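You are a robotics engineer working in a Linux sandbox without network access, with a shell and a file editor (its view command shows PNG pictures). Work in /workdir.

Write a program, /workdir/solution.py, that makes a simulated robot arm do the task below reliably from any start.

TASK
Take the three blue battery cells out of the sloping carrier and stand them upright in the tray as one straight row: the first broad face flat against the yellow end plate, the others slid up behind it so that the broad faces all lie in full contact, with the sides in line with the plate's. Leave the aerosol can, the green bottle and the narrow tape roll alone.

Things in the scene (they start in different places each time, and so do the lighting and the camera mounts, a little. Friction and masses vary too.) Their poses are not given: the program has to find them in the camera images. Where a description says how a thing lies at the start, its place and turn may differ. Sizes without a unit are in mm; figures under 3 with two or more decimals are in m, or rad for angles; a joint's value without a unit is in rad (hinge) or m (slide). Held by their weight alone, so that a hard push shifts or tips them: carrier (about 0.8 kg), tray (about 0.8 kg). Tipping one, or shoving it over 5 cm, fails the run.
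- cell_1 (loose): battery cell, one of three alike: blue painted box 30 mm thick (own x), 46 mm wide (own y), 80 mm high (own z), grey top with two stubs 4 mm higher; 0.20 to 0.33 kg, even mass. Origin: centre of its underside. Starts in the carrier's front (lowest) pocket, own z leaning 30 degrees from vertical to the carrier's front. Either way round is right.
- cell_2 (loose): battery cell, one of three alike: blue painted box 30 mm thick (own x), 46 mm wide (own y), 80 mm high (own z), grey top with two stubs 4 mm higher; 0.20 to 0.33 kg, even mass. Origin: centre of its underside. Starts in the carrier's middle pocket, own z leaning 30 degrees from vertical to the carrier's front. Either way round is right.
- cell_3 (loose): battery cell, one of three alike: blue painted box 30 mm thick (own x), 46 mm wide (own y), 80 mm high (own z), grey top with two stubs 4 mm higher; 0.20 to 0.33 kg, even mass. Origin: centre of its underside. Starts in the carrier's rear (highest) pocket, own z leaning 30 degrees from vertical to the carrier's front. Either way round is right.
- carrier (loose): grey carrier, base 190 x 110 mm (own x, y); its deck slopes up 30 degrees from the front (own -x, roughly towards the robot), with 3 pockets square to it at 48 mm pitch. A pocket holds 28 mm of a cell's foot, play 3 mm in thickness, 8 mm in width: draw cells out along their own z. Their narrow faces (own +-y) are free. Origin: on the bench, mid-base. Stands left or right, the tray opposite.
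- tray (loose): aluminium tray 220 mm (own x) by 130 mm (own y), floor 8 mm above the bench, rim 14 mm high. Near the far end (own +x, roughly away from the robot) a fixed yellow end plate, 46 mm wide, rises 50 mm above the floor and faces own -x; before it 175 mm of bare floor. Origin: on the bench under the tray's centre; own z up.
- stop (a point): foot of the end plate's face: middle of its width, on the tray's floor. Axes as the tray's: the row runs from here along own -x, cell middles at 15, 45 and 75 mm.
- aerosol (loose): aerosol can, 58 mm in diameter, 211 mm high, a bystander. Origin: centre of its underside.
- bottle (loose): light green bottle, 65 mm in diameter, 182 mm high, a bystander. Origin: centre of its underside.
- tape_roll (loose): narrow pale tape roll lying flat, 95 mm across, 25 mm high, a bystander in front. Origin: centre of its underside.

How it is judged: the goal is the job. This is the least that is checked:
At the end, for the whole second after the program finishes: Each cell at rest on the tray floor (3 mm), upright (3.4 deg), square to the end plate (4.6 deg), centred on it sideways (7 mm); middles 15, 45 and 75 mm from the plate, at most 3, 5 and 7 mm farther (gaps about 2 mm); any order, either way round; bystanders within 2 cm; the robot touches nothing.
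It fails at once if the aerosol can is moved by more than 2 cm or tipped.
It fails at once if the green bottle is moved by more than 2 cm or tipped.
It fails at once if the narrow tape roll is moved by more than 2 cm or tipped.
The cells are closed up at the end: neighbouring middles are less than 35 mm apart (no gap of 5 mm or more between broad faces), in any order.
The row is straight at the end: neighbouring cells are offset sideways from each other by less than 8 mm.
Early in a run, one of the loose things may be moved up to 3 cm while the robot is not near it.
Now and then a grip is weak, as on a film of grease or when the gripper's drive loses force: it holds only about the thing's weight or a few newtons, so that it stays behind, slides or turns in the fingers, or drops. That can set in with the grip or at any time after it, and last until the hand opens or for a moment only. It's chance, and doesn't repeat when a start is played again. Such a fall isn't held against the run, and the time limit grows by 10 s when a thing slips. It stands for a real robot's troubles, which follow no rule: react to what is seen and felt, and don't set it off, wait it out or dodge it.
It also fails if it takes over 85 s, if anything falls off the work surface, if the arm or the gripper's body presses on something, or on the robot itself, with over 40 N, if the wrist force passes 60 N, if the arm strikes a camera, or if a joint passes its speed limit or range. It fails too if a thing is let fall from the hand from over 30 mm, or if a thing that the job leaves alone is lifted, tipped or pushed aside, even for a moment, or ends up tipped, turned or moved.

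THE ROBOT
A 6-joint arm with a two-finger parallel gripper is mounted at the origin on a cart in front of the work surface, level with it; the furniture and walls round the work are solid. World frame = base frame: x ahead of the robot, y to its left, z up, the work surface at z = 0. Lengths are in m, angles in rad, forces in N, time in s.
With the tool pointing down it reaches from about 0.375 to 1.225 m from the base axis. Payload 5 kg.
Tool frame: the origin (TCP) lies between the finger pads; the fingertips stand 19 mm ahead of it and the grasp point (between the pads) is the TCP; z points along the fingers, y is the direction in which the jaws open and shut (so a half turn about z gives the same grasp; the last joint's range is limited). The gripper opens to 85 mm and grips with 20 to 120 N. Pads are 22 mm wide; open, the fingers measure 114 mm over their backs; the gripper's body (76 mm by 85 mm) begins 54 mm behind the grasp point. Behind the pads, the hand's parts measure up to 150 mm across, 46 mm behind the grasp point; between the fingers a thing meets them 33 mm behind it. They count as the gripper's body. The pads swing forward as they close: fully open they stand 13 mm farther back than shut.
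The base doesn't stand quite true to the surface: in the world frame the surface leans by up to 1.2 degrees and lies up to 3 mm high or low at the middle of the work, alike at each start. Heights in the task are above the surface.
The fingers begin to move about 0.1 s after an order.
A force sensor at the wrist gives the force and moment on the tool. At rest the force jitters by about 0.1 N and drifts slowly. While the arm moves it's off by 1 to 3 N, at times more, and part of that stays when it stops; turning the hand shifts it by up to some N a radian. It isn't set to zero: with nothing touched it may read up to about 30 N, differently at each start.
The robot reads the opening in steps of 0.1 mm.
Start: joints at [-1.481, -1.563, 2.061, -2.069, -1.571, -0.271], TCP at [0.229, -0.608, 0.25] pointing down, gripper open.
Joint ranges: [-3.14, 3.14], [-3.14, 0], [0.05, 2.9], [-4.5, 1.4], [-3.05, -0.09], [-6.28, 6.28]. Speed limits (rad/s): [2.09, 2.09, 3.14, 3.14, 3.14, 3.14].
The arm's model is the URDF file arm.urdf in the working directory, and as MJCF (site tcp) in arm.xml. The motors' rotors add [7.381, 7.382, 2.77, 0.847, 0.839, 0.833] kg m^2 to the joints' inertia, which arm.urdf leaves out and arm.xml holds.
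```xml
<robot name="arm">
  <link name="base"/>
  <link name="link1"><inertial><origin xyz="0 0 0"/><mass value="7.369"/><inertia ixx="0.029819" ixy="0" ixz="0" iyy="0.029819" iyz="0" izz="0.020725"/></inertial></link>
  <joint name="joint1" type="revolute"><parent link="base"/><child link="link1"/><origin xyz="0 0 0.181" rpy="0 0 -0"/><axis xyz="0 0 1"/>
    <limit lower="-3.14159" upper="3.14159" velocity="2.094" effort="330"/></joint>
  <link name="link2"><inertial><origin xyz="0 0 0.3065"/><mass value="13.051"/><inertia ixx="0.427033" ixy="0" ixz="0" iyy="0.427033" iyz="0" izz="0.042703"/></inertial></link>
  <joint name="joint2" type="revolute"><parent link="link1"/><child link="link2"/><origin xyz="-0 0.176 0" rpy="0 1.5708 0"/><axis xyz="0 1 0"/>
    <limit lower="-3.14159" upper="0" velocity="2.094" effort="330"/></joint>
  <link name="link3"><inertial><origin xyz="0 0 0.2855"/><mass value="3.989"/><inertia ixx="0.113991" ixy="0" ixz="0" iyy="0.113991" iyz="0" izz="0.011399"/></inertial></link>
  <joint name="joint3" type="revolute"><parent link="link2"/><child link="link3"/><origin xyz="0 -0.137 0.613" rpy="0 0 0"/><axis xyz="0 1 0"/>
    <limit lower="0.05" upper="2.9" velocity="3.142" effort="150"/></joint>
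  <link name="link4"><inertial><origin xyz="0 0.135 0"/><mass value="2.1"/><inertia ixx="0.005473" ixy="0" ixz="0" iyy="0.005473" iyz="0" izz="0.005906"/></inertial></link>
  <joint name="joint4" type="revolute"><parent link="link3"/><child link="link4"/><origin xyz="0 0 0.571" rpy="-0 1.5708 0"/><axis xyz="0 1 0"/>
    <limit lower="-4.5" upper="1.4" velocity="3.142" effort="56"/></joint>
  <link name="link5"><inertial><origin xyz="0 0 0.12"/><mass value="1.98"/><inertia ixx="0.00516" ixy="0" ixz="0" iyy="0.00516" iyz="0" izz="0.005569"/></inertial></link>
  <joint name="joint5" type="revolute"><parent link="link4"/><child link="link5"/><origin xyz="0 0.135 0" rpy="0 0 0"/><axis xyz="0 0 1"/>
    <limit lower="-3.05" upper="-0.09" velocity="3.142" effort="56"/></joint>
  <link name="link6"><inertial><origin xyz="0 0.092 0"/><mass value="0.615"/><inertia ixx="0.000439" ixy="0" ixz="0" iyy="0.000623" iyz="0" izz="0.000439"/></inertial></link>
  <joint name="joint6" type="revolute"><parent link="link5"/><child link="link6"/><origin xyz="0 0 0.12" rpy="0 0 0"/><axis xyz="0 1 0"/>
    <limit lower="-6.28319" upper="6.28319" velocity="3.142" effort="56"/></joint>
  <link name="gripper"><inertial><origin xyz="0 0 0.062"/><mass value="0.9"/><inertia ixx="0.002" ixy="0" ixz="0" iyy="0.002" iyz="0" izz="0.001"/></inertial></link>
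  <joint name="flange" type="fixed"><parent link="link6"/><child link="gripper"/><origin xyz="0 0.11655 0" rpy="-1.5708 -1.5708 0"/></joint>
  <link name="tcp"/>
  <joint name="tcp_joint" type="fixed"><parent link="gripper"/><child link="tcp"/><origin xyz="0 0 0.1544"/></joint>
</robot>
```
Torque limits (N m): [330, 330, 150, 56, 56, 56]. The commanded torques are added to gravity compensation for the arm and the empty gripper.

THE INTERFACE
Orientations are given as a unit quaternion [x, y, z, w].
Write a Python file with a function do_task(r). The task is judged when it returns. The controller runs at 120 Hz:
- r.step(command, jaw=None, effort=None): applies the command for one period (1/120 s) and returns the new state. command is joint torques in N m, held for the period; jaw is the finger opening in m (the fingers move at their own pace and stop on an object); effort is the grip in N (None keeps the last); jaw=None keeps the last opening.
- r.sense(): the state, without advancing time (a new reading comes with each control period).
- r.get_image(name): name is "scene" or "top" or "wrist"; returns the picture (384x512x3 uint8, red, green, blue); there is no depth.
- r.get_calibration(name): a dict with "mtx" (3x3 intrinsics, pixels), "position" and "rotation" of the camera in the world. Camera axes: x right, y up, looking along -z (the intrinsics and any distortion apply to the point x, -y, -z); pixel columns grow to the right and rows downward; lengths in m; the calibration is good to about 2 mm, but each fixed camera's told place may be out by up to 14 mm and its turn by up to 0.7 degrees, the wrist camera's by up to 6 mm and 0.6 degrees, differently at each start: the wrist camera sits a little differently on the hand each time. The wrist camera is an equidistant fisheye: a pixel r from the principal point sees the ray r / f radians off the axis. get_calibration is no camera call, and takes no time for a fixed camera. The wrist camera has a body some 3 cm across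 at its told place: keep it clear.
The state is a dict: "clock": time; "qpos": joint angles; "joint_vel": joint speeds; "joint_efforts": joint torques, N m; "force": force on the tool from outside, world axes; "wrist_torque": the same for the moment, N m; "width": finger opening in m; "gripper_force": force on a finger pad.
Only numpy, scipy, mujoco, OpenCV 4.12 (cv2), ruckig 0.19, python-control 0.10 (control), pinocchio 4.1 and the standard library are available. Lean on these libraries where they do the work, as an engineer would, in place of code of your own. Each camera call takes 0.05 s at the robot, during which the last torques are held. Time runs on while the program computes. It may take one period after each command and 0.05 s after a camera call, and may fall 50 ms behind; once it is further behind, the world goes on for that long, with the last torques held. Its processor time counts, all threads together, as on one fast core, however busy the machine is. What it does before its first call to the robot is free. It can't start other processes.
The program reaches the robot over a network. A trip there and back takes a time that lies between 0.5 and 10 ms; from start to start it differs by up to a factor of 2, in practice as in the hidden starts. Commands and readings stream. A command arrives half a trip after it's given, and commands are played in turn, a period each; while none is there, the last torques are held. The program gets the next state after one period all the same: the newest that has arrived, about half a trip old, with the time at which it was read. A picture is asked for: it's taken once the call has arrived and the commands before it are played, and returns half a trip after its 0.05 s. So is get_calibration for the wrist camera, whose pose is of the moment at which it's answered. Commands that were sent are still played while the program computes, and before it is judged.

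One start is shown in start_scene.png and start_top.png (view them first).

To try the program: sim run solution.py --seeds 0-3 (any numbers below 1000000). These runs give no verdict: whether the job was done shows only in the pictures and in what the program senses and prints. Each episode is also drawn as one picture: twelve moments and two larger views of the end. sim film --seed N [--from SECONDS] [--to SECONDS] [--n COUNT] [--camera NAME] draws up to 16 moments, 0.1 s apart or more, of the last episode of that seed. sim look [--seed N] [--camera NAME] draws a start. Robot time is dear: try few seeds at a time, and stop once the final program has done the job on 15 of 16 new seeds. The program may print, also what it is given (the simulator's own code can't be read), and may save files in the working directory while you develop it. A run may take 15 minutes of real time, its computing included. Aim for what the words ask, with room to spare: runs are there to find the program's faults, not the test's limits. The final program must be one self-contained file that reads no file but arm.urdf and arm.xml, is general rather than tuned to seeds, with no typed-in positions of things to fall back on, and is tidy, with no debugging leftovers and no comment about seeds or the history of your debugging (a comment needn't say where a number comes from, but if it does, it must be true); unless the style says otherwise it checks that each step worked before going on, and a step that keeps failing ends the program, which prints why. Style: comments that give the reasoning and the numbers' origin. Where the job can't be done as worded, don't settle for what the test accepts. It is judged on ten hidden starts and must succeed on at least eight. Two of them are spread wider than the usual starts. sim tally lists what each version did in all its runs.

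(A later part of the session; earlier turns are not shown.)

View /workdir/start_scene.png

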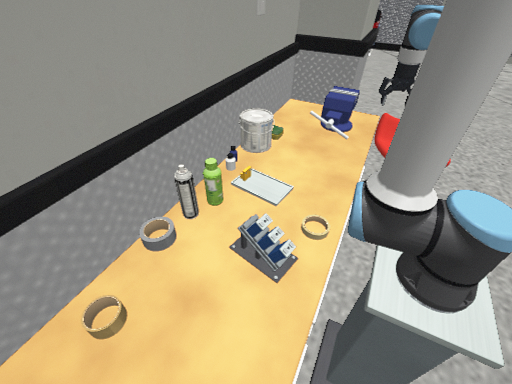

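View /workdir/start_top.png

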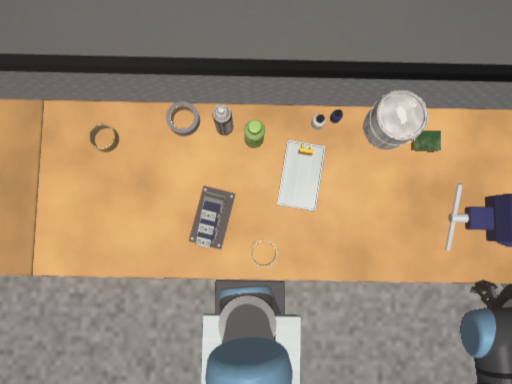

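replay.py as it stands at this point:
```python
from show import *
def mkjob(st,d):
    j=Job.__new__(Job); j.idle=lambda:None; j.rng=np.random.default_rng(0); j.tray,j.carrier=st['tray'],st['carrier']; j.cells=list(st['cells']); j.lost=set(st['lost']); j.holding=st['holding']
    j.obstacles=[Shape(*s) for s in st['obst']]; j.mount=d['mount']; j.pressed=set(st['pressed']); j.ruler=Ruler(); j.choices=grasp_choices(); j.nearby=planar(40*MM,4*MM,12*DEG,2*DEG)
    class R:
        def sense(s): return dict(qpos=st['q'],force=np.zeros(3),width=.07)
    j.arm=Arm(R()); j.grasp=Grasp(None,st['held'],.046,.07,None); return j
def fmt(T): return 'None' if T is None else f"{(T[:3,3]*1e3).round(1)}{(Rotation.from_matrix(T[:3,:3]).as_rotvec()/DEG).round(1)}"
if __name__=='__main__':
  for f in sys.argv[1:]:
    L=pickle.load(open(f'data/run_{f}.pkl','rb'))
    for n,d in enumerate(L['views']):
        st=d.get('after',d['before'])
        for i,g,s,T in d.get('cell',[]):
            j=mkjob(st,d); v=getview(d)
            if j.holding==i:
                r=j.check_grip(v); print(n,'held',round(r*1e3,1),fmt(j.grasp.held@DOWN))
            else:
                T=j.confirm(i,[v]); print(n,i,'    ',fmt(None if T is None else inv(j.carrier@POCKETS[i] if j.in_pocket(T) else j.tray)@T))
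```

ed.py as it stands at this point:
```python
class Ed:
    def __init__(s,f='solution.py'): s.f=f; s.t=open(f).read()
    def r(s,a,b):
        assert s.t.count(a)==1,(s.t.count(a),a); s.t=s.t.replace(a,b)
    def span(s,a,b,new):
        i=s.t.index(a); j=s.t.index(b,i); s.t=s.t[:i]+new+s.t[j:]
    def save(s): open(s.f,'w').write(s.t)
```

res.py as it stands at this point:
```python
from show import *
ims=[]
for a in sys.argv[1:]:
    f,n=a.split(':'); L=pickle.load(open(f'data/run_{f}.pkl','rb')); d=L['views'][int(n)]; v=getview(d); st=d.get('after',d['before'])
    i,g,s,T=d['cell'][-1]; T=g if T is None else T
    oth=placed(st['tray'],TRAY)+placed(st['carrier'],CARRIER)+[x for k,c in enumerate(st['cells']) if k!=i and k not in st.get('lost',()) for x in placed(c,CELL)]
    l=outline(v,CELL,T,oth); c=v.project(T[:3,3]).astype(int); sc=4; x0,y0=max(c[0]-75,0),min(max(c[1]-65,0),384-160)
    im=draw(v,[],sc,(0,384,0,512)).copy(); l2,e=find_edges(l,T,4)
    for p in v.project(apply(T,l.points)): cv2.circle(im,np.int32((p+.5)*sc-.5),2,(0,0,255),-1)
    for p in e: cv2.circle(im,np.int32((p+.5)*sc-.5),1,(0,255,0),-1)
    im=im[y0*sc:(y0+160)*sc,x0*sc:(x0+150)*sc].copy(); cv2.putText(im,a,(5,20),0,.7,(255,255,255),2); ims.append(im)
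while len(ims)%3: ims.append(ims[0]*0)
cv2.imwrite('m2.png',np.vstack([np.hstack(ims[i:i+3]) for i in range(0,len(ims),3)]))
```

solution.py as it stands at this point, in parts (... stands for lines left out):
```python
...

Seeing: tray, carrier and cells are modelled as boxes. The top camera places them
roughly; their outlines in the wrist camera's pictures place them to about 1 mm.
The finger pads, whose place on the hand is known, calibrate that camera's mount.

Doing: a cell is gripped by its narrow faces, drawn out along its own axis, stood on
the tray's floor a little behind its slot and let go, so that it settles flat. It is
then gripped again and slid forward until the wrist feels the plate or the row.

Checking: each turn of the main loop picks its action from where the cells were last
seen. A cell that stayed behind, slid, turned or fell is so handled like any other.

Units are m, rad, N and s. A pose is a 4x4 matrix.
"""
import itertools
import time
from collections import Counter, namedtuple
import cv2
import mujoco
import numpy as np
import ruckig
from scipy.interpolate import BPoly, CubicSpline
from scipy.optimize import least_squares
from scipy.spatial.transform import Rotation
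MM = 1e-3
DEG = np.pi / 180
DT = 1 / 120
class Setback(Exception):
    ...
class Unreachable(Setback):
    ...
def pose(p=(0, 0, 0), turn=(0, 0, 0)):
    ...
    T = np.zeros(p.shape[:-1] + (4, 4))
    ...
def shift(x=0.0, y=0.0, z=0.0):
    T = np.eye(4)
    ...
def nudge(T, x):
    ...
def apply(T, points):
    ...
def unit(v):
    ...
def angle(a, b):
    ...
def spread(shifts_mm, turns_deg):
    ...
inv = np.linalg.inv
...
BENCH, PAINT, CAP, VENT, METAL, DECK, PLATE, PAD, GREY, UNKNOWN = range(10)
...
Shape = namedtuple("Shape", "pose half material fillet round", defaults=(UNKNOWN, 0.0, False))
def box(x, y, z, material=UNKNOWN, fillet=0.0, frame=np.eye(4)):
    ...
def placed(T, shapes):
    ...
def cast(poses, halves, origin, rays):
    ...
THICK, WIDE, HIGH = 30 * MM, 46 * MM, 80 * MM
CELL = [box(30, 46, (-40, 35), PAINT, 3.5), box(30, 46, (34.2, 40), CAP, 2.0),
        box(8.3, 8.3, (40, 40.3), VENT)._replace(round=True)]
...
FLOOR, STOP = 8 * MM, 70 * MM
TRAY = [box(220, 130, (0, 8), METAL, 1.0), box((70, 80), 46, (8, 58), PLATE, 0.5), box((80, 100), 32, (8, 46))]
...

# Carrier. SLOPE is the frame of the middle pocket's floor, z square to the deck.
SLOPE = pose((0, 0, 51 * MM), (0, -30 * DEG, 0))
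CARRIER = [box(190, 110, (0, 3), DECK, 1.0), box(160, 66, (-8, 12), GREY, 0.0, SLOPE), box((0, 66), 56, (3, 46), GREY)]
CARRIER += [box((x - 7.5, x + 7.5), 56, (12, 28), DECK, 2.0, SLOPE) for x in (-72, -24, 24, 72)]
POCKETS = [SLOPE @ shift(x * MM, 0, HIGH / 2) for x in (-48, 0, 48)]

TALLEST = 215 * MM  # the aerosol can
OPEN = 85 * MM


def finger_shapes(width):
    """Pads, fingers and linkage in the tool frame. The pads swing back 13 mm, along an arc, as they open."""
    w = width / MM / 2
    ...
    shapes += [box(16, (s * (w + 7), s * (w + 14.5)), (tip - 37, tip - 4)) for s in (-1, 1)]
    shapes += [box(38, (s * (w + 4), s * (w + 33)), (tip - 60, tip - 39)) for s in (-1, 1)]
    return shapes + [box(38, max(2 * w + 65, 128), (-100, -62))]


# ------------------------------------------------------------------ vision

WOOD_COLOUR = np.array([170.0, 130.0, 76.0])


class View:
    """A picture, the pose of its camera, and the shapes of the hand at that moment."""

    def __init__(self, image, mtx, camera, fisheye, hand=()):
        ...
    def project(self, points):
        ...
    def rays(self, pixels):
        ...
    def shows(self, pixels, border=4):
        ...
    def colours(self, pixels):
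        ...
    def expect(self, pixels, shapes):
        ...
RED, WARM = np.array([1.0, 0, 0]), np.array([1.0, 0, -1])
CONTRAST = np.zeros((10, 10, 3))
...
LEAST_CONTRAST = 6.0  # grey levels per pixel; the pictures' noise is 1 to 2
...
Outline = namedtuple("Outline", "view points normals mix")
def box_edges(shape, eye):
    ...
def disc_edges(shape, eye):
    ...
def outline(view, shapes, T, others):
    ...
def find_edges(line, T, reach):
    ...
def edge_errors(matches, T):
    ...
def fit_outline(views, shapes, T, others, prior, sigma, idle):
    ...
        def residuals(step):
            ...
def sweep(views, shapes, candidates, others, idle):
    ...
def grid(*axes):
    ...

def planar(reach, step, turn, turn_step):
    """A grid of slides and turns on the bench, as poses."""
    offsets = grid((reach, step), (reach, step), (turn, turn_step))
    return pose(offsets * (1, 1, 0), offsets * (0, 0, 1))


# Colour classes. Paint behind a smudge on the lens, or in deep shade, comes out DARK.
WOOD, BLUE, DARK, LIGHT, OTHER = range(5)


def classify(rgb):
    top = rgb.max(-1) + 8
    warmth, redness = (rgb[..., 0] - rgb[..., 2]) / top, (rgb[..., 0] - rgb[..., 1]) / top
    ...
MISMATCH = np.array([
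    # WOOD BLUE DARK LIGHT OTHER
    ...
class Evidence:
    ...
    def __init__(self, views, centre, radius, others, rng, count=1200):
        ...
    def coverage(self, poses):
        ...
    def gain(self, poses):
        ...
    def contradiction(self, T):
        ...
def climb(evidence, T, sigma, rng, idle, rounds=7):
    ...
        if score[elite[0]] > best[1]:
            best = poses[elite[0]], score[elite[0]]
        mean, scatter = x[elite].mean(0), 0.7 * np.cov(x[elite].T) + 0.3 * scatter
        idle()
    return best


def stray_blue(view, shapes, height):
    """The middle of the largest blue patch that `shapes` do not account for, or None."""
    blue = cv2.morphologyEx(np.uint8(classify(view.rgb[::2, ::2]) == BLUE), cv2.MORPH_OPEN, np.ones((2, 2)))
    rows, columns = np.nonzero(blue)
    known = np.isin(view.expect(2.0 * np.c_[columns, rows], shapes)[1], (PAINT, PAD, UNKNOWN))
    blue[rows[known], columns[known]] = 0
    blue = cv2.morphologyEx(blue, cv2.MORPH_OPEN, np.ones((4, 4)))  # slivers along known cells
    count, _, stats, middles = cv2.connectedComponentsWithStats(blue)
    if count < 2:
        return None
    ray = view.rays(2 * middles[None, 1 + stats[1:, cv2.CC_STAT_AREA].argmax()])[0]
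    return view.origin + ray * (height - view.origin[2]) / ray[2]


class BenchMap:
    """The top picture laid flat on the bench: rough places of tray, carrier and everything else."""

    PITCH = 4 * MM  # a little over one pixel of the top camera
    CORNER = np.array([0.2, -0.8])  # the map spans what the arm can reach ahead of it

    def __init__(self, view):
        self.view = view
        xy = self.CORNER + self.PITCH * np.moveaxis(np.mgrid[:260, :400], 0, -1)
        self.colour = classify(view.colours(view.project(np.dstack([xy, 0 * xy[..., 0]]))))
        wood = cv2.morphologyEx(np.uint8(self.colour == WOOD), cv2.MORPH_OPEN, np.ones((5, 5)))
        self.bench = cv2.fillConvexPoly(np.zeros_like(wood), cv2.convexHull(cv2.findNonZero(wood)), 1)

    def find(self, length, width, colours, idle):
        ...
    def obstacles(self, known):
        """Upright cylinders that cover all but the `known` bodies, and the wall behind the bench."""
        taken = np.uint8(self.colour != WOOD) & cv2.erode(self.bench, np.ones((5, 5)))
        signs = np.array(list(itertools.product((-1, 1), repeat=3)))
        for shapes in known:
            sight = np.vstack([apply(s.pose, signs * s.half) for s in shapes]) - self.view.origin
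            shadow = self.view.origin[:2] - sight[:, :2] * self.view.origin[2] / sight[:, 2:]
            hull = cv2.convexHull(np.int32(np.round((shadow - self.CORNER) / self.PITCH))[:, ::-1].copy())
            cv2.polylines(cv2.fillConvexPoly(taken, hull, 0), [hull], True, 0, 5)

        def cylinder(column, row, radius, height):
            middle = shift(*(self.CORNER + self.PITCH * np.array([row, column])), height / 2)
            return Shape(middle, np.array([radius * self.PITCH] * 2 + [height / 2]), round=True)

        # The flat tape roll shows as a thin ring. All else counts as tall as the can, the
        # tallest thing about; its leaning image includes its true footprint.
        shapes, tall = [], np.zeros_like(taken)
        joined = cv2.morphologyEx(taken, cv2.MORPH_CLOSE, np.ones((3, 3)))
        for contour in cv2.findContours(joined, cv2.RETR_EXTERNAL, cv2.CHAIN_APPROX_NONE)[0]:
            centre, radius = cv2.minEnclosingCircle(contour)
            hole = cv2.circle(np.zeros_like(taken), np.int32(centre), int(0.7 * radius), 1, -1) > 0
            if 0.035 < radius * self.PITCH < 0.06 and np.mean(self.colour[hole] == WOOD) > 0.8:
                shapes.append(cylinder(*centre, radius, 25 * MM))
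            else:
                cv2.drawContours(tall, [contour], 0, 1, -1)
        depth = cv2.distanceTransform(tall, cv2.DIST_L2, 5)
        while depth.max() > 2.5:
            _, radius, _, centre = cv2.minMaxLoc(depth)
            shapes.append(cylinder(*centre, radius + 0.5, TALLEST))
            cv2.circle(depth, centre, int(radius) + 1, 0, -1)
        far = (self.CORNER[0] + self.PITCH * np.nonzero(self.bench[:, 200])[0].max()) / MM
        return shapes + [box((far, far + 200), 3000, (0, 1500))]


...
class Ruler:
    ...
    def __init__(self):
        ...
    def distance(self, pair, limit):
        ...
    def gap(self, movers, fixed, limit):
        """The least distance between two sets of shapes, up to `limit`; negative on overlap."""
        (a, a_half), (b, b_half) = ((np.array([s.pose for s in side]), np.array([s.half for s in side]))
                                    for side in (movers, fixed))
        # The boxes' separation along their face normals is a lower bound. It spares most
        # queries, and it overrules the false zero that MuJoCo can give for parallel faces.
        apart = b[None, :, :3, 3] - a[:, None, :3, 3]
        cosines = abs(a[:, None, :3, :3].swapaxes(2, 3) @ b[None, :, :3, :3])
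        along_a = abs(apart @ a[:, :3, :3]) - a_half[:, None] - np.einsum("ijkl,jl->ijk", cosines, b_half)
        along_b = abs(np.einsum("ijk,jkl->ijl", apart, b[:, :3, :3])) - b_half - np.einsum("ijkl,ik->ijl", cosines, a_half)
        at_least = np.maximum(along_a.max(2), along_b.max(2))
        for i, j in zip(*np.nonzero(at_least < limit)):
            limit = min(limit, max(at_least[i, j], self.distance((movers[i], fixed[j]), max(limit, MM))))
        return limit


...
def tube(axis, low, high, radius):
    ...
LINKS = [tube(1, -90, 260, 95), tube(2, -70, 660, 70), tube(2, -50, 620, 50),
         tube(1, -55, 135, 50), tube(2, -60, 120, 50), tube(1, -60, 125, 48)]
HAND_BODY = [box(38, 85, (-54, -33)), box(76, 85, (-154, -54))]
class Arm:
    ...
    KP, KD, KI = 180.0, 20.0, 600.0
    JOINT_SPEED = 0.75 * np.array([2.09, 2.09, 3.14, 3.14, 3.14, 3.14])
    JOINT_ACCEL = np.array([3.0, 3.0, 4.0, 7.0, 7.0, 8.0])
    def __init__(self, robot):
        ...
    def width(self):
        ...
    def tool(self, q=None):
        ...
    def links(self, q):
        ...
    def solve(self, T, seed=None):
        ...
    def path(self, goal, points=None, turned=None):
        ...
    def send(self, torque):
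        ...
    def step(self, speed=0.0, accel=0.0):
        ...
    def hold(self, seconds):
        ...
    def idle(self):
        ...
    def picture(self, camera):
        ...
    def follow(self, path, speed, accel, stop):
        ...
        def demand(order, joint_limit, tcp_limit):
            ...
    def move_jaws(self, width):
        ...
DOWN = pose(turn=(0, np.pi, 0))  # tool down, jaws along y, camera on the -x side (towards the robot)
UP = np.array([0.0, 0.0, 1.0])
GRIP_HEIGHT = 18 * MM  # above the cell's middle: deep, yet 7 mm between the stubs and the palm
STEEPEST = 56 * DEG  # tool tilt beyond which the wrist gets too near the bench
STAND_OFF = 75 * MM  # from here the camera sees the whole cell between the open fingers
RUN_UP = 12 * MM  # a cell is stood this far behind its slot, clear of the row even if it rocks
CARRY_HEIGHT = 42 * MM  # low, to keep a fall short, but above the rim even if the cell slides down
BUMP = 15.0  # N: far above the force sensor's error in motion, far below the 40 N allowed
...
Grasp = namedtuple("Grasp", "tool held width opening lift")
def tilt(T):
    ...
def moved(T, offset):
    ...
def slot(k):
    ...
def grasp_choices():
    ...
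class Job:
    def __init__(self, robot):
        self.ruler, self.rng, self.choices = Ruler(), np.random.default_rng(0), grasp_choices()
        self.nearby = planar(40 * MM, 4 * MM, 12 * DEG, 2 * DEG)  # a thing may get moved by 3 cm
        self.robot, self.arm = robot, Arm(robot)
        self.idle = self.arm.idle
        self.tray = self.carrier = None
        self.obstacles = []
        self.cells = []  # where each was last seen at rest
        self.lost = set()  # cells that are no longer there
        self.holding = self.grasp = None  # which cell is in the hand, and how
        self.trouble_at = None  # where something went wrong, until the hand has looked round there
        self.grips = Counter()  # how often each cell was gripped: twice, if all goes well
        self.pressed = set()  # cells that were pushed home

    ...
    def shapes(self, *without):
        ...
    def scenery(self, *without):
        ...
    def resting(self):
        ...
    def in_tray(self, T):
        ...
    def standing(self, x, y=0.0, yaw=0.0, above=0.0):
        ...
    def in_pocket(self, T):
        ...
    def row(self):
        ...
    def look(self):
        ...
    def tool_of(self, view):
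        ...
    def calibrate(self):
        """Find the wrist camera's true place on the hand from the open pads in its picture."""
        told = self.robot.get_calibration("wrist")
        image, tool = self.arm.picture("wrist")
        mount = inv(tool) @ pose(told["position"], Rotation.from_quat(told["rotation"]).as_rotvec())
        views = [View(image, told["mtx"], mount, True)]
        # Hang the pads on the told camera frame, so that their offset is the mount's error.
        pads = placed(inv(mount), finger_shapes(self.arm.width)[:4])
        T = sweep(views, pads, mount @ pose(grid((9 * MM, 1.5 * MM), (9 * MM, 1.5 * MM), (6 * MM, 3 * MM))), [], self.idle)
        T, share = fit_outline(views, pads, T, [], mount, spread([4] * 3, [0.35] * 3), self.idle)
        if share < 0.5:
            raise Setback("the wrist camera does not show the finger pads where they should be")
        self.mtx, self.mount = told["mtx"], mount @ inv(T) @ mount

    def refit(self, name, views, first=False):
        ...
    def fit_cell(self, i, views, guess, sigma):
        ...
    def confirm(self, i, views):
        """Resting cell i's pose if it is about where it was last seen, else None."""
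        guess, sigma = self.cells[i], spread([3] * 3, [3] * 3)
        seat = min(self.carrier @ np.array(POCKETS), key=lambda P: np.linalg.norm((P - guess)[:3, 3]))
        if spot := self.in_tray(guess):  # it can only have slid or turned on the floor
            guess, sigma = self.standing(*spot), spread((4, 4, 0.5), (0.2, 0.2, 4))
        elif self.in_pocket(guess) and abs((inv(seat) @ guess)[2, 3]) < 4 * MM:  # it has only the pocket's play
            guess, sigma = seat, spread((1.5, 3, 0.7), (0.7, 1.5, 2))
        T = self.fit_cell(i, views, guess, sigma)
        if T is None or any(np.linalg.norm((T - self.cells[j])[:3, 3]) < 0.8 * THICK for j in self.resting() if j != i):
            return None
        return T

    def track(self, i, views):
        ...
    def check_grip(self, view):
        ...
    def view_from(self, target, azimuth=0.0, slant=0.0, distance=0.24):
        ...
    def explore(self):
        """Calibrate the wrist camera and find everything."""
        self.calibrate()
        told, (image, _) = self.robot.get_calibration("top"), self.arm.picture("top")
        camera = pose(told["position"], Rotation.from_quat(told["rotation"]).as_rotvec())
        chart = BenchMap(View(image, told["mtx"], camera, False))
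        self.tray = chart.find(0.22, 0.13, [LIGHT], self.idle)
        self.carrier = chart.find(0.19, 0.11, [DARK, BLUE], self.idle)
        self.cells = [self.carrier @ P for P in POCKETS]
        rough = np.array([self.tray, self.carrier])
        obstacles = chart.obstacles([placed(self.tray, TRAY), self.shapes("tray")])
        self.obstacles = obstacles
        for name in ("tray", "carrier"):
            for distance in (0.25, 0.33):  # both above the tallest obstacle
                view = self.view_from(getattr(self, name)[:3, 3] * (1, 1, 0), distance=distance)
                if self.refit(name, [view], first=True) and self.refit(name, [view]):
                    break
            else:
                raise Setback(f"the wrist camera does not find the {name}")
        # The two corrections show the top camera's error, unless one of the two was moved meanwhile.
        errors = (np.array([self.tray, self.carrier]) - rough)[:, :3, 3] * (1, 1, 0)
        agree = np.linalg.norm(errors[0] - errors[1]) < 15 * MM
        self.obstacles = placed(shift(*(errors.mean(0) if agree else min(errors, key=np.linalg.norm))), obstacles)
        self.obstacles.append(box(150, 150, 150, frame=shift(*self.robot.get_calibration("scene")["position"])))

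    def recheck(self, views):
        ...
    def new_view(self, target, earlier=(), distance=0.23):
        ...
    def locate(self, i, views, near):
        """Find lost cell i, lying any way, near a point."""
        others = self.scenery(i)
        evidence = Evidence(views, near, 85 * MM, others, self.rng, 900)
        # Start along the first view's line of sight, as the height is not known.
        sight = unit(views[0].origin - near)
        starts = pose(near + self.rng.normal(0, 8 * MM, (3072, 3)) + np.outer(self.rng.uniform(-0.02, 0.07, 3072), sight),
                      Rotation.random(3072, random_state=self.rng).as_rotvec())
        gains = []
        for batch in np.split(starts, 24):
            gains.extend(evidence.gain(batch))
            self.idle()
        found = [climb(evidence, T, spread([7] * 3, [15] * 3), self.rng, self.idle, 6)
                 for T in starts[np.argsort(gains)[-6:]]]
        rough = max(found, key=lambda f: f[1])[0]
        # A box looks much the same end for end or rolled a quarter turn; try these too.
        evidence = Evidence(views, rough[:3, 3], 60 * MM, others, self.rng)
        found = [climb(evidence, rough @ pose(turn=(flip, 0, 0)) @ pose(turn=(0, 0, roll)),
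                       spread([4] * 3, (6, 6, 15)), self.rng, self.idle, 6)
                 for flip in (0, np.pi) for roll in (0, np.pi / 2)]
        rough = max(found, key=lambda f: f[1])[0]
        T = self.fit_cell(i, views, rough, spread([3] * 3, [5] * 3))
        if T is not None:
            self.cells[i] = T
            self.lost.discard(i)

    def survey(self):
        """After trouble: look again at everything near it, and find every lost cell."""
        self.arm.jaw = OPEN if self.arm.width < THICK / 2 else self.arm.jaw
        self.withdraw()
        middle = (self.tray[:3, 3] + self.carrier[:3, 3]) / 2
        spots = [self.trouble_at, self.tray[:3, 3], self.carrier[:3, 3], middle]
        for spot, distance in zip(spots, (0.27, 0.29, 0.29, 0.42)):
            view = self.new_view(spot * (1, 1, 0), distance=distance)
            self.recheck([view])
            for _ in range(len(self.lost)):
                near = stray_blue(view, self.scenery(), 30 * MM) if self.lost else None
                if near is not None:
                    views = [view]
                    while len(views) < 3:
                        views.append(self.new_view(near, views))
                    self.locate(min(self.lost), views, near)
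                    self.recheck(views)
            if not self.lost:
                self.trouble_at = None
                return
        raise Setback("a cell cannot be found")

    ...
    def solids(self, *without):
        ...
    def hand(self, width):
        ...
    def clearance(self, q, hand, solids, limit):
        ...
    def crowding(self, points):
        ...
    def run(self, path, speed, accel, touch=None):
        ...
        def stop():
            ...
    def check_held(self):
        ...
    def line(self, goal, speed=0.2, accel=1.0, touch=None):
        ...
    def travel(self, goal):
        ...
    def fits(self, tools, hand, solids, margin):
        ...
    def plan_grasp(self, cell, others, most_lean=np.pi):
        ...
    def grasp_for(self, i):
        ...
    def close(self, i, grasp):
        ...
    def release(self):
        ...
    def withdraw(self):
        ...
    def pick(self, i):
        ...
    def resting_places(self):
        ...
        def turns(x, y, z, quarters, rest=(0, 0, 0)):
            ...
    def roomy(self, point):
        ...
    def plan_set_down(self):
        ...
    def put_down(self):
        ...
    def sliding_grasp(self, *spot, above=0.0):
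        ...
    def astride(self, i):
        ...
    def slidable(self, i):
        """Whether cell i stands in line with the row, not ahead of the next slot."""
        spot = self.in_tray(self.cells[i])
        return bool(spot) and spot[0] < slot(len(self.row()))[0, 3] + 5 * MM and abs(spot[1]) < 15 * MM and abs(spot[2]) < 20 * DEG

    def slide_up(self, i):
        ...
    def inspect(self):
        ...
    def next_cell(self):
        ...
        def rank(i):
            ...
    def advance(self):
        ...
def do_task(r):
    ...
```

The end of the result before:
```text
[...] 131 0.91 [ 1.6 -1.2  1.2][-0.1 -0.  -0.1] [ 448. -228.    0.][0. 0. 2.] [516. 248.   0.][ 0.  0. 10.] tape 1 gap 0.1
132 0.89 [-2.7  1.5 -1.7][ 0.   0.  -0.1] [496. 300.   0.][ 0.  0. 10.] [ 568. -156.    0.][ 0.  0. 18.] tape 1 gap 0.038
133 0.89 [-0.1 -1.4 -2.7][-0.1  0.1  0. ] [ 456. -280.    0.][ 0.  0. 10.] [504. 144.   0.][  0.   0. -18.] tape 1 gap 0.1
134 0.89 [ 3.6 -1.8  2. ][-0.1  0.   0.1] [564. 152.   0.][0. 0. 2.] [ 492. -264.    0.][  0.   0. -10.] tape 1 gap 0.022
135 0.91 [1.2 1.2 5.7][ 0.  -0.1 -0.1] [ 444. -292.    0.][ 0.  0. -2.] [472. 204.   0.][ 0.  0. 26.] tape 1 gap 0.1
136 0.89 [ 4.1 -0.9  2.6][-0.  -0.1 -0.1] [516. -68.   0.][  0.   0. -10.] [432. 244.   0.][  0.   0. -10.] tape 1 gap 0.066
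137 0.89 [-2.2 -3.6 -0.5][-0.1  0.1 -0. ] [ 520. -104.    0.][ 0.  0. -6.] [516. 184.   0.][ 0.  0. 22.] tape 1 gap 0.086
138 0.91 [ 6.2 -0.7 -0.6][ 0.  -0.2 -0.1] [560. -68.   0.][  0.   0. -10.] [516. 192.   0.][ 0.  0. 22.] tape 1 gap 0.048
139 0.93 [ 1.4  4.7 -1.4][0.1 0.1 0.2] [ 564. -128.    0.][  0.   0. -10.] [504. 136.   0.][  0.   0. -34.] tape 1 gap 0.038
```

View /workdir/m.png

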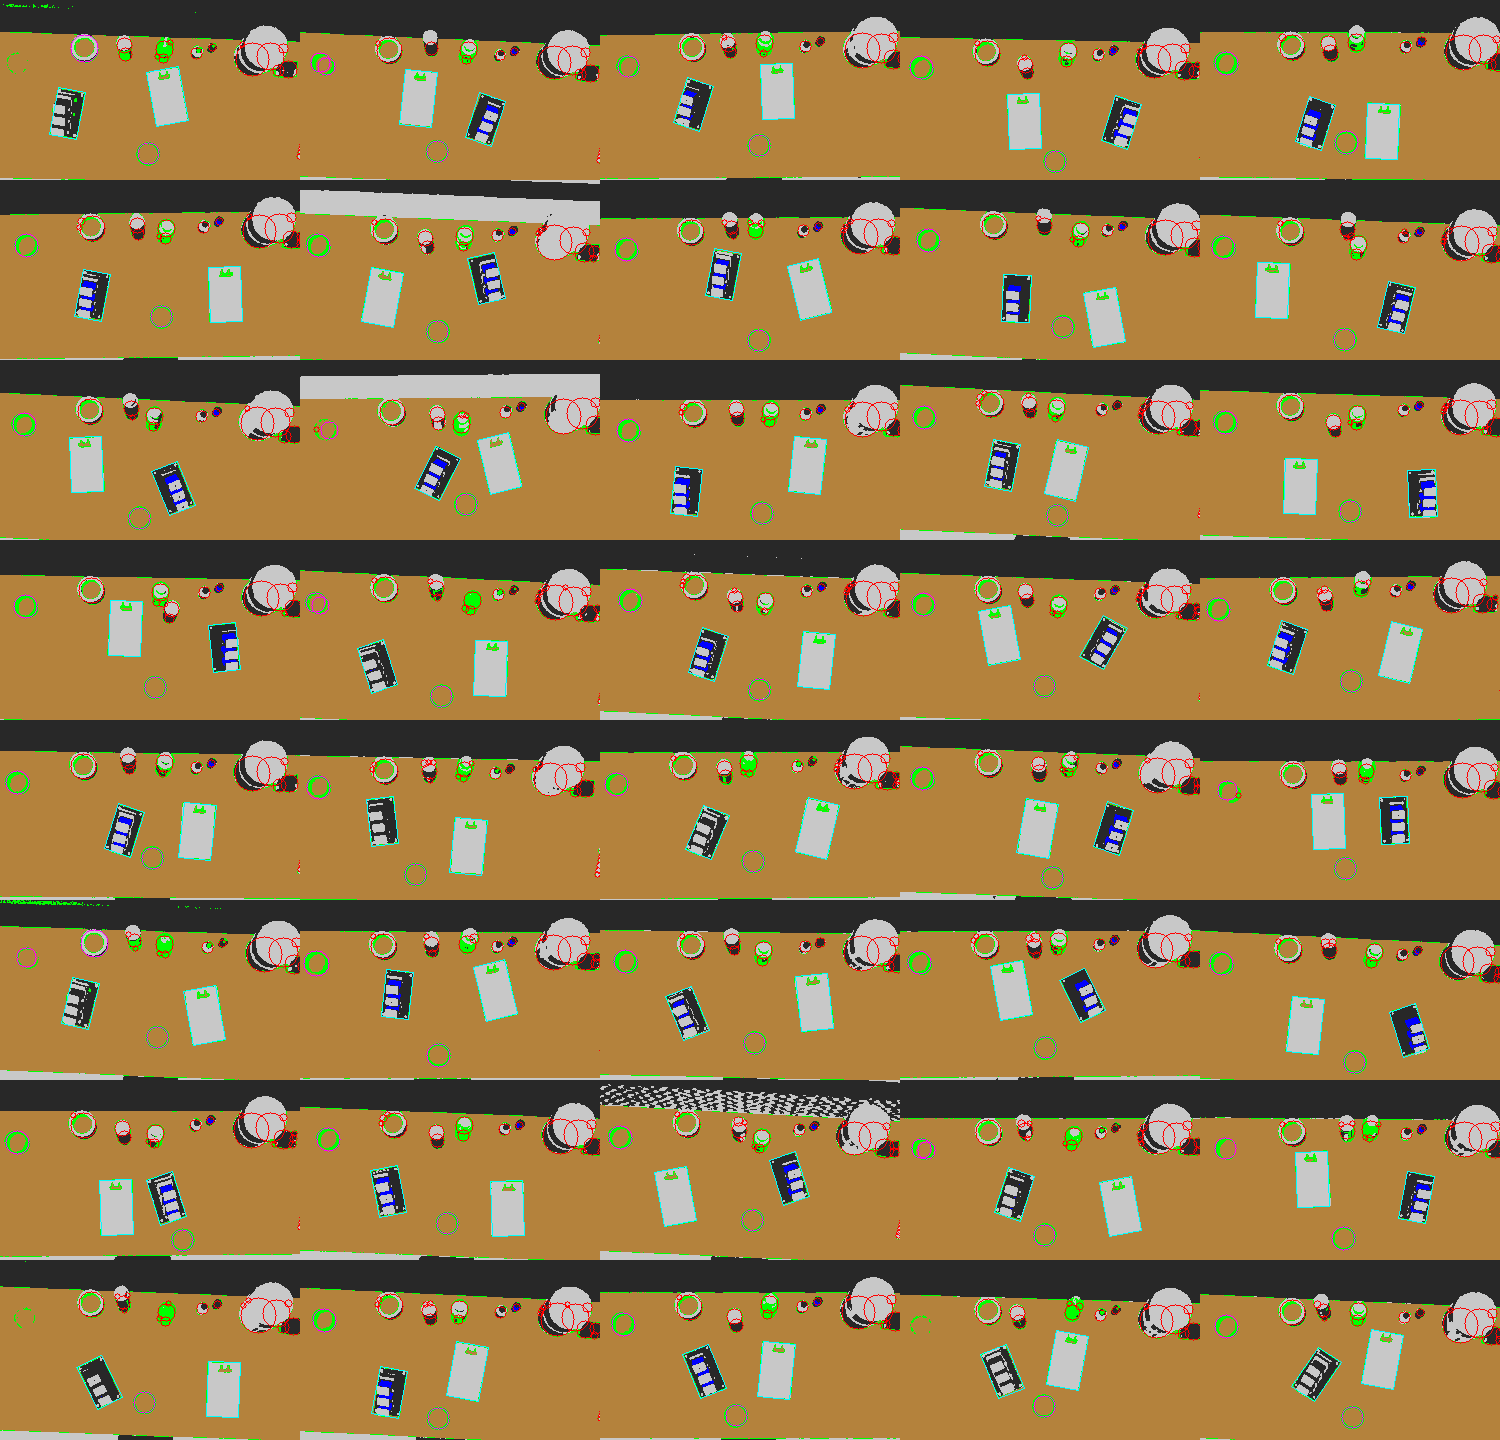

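```bash
cd /workdir; python - <<'E'
from replay import *
import glob
ims=[cv2.resize(cv2.imread(f'looks/t{s}.png')[110:290,150:360],None,fx=2.4,fy=2.4,interpolation=cv2.INTER_CUBIC) for s in (100,116,135,139,125,101)]
cv2.imwrite('m.png',np.vstack([np.hstack(ims[:3]),np.hstack(ims[3:])]))
for f in glob.glob('data/run_*.pkl'):
    L=pickle.load(open(f,'rb')); out=[]
    for d in L['views']:
        for i,g,s,T in d.get('cell',[])[:1]:
            if T is None: continue
            v=getview(d); st=d.get('after',d['before']); px=v.project(T[:3,3])+np.random.uniform(-50,50,(600,2)); px=px[v.shows(px)]
            if not len(px): continue
            k=v.expect(px,placed(T,[CELL[0]._replace(half=CELL[0].half-.002),CELL[1]])+placed(st['carrier'],CARRIER))[1]==PAINT
            if k.sum()>30: c=v.colours(px[k][None])[0]; out.append((np.mean(classify(c)==BLUE),np.median((c[:,0]-c[:,2])/(c.max(1)+8)),np.median(c.max(1))))
    o=np.array(out); print(f,o.min(0),np.median(o,0),o.max(0))
E
```

View /workdir/m.png

```text
data/run_20497.pkl [ 0.   -0.58 56.35] [ 0.19 -0.27 69.07] [  1.    -0.12 124.36]
data/run_23394.pkl [ 0.57 -0.69 40.71] [ 1.   -0.63 44.86] [  1.    -0.57 117.87]
data/run_28610.pkl [ 0.61 -0.68 52.72] [ 1.   -0.66 56.65] [ 1.   -0.62 62.95]
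data/run_1066.pkl [ 0.76 -0.68 46.83] [ 1.   -0.62 53.33] [  1.    -0.56 133.6 ]
data/run_76165.pkl [ 0.49 -0.68 48.26] [ 1.   -0.64 50.03] [ 1.   -0.12 95.27]
data/run_10868.pkl [ 0.4  -0.71 71.32] [ 1.   -0.67 73.67] [  1.    -0.06 127.38]
data/run_53118.pkl [ 0.58 -0.51 64.34] [ 1.   -0.45 65.68] [ 1.   -0.31 83.94]
data/run_60626.pkl [ 0.66 -0.67 54.56] [ 1.   -0.64 60.49] [ 1.   -0.59 90.  ]
data/run_22464.pkl [ 0.09 -0.41 58.8 ] [ 0.99 -0.37 66.1 ] [ 1.   -0.27 70.2 ]
data/run_70814.pkl [ 0.63 -0.66 50.42] [ 1.   -0.63 52.42] [ 1.   -0.59 58.4 ]
```

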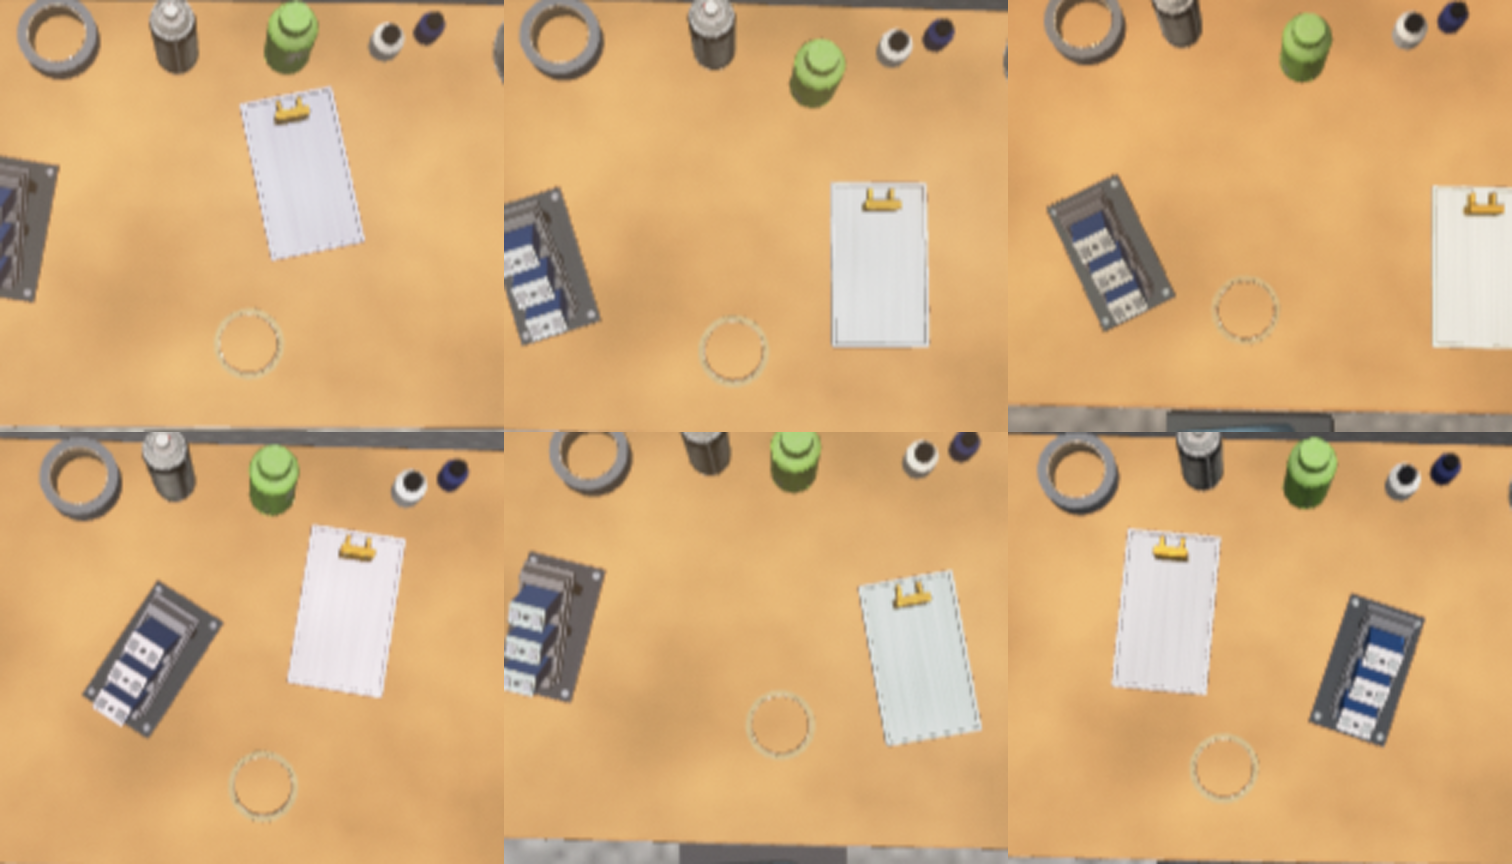

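```bash
cd /workdir; python - <<'E'
from ed import Ed
e=Ed()
e.span("def stray_blue","class BenchMap",'''def stray_patch(view, shapes, front):
    """Where a cell seems to lie that is not among `shapes`, or None. `front` is the bench's edge."""
    colour = classify(view.rgb[:250:2, ::2])  # half size, and without the rows that show the hand
    rows, columns = np.nonzero((colour == BLUE) | (colour == DARK))
    pixels, blue = 2.0 * np.c_[columns, rows], colour[rows, columns] == BLUE
    rays, (_, material) = view.rays(pixels), view.expect(pixels, shapes)
    points = view.origin + rays * (THICK - view.origin[2]) / np.minimum(rays[:, 2:], -1e-3)
    # Dark counts too, for less, where bench or tray should be: paint seen through a smudge.
    odd = (points[:, 0] > front) & np.where(blue, ~np.isin(material, (PAINT, PAD, UNKNOWN)),
                                            np.isin(material, (BENCH, METAL)) & (rays[:, 2] < -0.6))
    mask = np.zeros(colour.shape, np.uint8)
    mask[rows[odd], columns[odd]] = 1
    mask = cv2.morphologyEx(mask, cv2.MORPH_OPEN, np.ones((5, 5)))  # no slivers along known things
    patch = cv2.connectedComponents(mask)[1][rows, columns]
    if not patch.any():
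        return None
    return points[patch == np.bincount(patch, np.where(blue, 1, 0.2) * (patch > 0)).argmax()].mean(0)


''')
e.r("stray_blue(view, self.scenery(), 30 * MM)","stray_patch(view, self.scenery(), self.front)")
e.r("""cv2.convexHull(cv2.findNonZero(wood)), 1)
""","""cv2.convexHull(cv2.findNonZero(wood)), 1)
        self.front, self.back = self.CORNER[0] + self.PITCH * np.nonzero(self.bench[:, 200])[0][[0, -1]]  # at y = 0
""")
e.span("        far = (self.CORNER","\n\n# ----","        return shapes + [box((self.back / MM, self.back / MM + 200), 3000, (0, 1500))]\n")
e.r("        self.obstacles = obstacles\n","        self.obstacles, self.front = obstacles, chart.front\n")
e.r("        self.obstacles = []\n","        self.obstacles, self.front = [], None  # all that is to be left alone; x of the bench's edge\n        self.mtx = self.mount = None  # the wrist camera's intrinsics, and its pose on the hand\n")
e.r("""        T = sweep(views, pads, mount @ pose(grid((9 * MM, 1.5 * MM), (9 * MM, 1.5 * MM), (6 * MM, 3 * MM))), [], self.idle)
""","""        errors = pose(grid((9, 1.5), (9, 1.5), (6, 3)) * MM)  # the mount may be 6 mm and 0.6 degrees off
        T = sweep(views, pads, mount @ errors, [], self.idle)
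""")
e.r("""        starts = pose(near + self.rng.normal(0, 8 * MM, (3072, 3)) + np.outer(self.rng.uniform(-0.02, 0.07, 3072), sight),
                      Rotation.random(3072, random_state=self.rng).as_rotvec())""","""        count = 3072  # random turns, some 10 degrees apart for a box's symmetries
        offsets = self.rng.normal(0, 8 * MM, (count, 3)) + np.outer(self.rng.uniform(-0.02, 0.07, count), sight)
        starts = pose(near + offsets, Rotation.random(count, random_state=self.rng).as_rotvec())""")
e.r("        return bool(spot) and spot[0] < slot(len(self.row()))[0, 3] + 5 * MM and abs(spot[1]) < 15 * MM and abs(spot[2]) < 20 * DEG","""        return (spot is not None and spot[0] < slot(len(self.row()))[0, 3] + 5 * MM
                and abs(spot[1]) < 15 * MM and abs(spot[2]) < 20 * DEG)""")
e.r("if T is None or any(np.linalg.norm((T - self.cells[j])[:3, 3]) < 0.8 * THICK for j in self.resting() if j != i):\n            return None\n        return T","""others = [self.cells[j] for j in self.resting() if j != i]
        if T is None or any(np.linalg.norm((T - other)[:3, 3]) < 0.8 * THICK for other in others):
            return None  # not there, or it is another cell that is
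        return T""")
e.r("""        along_b = abs(np.einsum("ijk,jkl->ijl", apart, b[:, :3, :3])) - b_half - np.einsum("ijkl,ik->ijl", cosines, a_half)""","""        along_b = (abs(np.einsum("ijk,jkl->ijl", apart, b[:, :3, :3])) - b_half
                   - np.einsum("ijkl,ik->ijl", cosines, a_half))""")
e.r("then gripped again and slid forward until the wrist feels the plate or the row.","then gripped again and slid forward until it is pressed against the plate or the row.")
e.r("count = 3072  # random turns, some 10 degrees apart for a box's symmetries","count = 3072  # enough random turns for some to fall within climb()'s reach")
e.r("TALLEST = 215 * MM  # the aerosol can","TALLEST = 215 * MM  # just over the aerosol can")
e.r("WOOD_COLOUR = np.array([170.0, 130.0, 76.0])","WOOD_COLOUR = np.array([170.0, 130.0, 76.0])  # the bench in a typical wrist picture")
e.r("# Colour classes. Paint behind","# Colour classes, with limits set between the clusters in sample pictures.\n# Paint behind")
e.save()
E
awk 'length>120{print FILENAME":"FNR": "length}' solution.py; python -m pyflakes solution.py 2>&1 | head -3
python - <<'E'
from replay import *
for f,n in ((20497,16),(23394,4),(1066,4),(70814,11),(10868,20),(53118,20),(1066,31)):
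    L=pickle.load(open(f'data/run_{f}.pkl','rb')); d=L['views'][n]; st=d['after']; j=mkjob(st,d); 
    nx=L['views'][min(n+3,len(L['views'])-1)]['before']
    print(f,st['lost'],stray_patch(getview(d),j.scenery(),.29),[nx['cells'][i][:3,3] for i in st['lost']])
E
cat solution.py harness.py > dev.py; sim run dev.py --seeds 139,111,130,108 > o; grep -v "refit.*True\|cell . \|closed\|pick\|put_down\|slide_up" o; grep -A4 inspect o | grep "cell"
```

```text
20497 {2} [0.49 0.19 0.03] [array([0.5 , 0.19, 0.03])]
23394 {0} [ 0.55 -0.02  0.03] [array([ 0.56, -0.02,  0.02])]
1066 {0} [ 0.58 -0.04  0.03] [array([ 0.59, -0.04,  0.01])]
70814 {1} [0.57 0.1  0.03] [array([0.57, 0.11, 0.04])]
10868 set() None []
53118 set() None []
1066 set() None []
seed 139: ran (44.22 s, 0.25 s of it while the program computed)
  peaks (forces smoothed over 0.04 s; joint_speed as a share of its limit): {'wrist_N': 8.21, 'joint_speed': 0.75}
  printed:
     13.18  touch True [0.2 0.2 2.9] [43.9 -0.2 49. ][-0.  -0.1  0. ]
     15.41  touch False [-1.1  0.2 -0.4] [56.2  0.1 48.6][-0. -0.  0.]
     25.52  touch True [ 0.2 -0.1  2.7] [13.9 -0.3 48.6][-0.  -0.1  0. ]
     27.73  touch False [-1.2  0.1 -0.5] [26.2  0.  48.7][ 0.   0.1 -0. ]
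     37.46  touch True [-0.5  0.1  2.2] [-16.   -0.3  48.9][-0.  -0.1  0. ]
     39.70  touch False [-0.9  0.6 -0.7] [-3.8  0.1 48.7][ 0.   0.2 -0. ]
     41.34 inspect
    The row is finished after 42.7 s.
    data/run_25788.pkl
seed 111: ran (44.11 s, 0.15 s of it while the program computed)
  peaks (forces smoothed over 0.04 s; joint_speed as a share of its limit): {'wrist_N': 8.03, 'joint_speed': 0.75}
  printed:
     13.18  touch True [0.3 0.5 2.7] [43.7 -0.6 50.9][-0.1 -0.1  0. ]
     15.43  touch False [-1.1 -0.2 -0.2] [56.3  0.  49.2][-0.  -0.1  0. ]
     26.30  touch True [-0.3  0.   2.3] [13.8 -0.7 49.3][-0.1 -0.1  0. ]
     28.52  touch False [-0.7  0.1  0.5] [26.5 -0.1 49.4][-0.   0.2 -0. ]
     37.47  touch True [-0.1 -0.1  2. ] [-16.1  -0.8  49.3][-0.1 -0.1  0. ]
     39.70  touch False [-0.8 -0.3 -0.4] [-3.8  0.1 49. ][ 0.   0.3 -0. ]
     41.33 inspect
    The row is finished after 42.6 s.
    data/run_97930.pkl
seed 130: ran (42.6 s, 0.31 s of it while the program computed)
  peaks (forces smoothed over 0.04 s; joint_speed as a share of its limit): {'wrist_N': 9.94, 'joint_speed': 0.71}
  printed:
     12.80  touch True [-0.3  0.3  3. ] [44.1 -0.2 49.5][-0.  -0.1 -0. ]
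     15.14  touch False [-1.1  0.   0.5] [56.1  0.1 48.6][-0.  0. -0.]
     24.56  touch True [-0.4  0.2  3.3] [14.2 -0.2 48.8][-0.  -0.1  0. ]
     26.73  touch True [-1.2  0.1  2.3] [26.7 -0.1 49.2][-0.   0.1 -0. ]
     35.73  touch True [-0.1 -0.2  3.5] [-15.7  -0.2  48.7][-0.  -0.2  0. ]
     37.93  touch False [-0.1 -0.1 -0.1] [-3.4  0.  49. ][-0.   0.1 -0. ]
     39.65 inspect
    The row is finished after 41.1 s.
    data/run_14839.pkl
seed 108: ran (44.73 s, 0.25 s of it while the program computed)
  peaks (forces smoothed over 0.04 s; joint_speed as a share of its limit): {'wrist_N': 11.44, 'joint_speed': 0.74}
  printed:
     12.78  touch True [-0.2  0.5  4.1] [43.4 -0.7 49.6][-0.1 -0.   0. ]
     15.35  touch False [-2.  -0.1  0.2] [55.9  0.  48.6][-0.  -0.1 -0. ]
     25.76  touch True [-0.4  0.7  4.4] [13.8 -0.9 48.7][-0.1 -0.1  0. ]
     28.02  touch False [-1.2 -0.4 -0.4] [26.1  0.1 48.9][-0.   0.2 -0. ]
     37.99  touch True [-0.4  0.3  4.6] [-16.3  -1.   49.1][-0.1 -0.1  0. ]
     40.26  touch False [-1.9 -0.3 -0.4] [-4.   0.  48.9][-0.   0.3 -0. ]
     41.93 inspect
    The row is finished after 43.2 s.
    data/run_48572.pkl
seed 108 drawn, picture: /workdir/pics/film_18_108.png
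seed 111 drawn, picture: /workdir/pics/film_18_111.png
seed 130 drawn, picture: /workdir/pics/film_18_130.png
seed 139 drawn, picture: /workdir/pics/film_18_139.png
4 run
     42.62  cell 0  [20] 1.00 0.17 [ 0.1 -0.1 -0. ][-0.  0.  0.] tray:[55.3  0.3 48. ][-0.   0.  -0.2]
     42.65  cell 1  [20] 1.00 0.04 [ 0.  -0.1 -0. ][0.  0.  0.2] tray:[25.6  0.6 48. ][0. 0. 0.]
     42.49  cell 0  [20] 1.00 0.10 [ 0.4  0.4 -0. ][-0.   0.   0.3] tray:[55.3  0.8 48. ][-0.  0. -0.]
     42.54  cell 1  [20] 1.00 0.09 [-0.1  0.4 -0. ][-0.   0.   0.1] tray:[25.5  0.6 48. ][-0.   0.   0.1]
     41.00  cell 0  [20] 1.00 0.08 [-0.1 -0.  -0.1][-0.  -0.   0.8] tray:[55.1  0.5 47.9][-0.  -0.   0.8]
     41.05  cell 1  [20] 1.00 0.07 [-0.4  0.  -0. ][ 0.  -0.   0.2] tray:[25.1  0.6 48. ][ 0.  -0.   0.4]
     43.12  cell 0  [20] 1.00 0.09 [ 0.3  0.3 -0.1][-0.   0.  -0.1] tray:[55.3  0.2 47.9][-0.  0. -0.]
     43.17  cell 1  [20] 1.00 0.07 [-0.1  0.2 -0. ][-0.  -0.   0.4] tray:[25.4  0.5 48. ][-0.  -0.   0.3]
```

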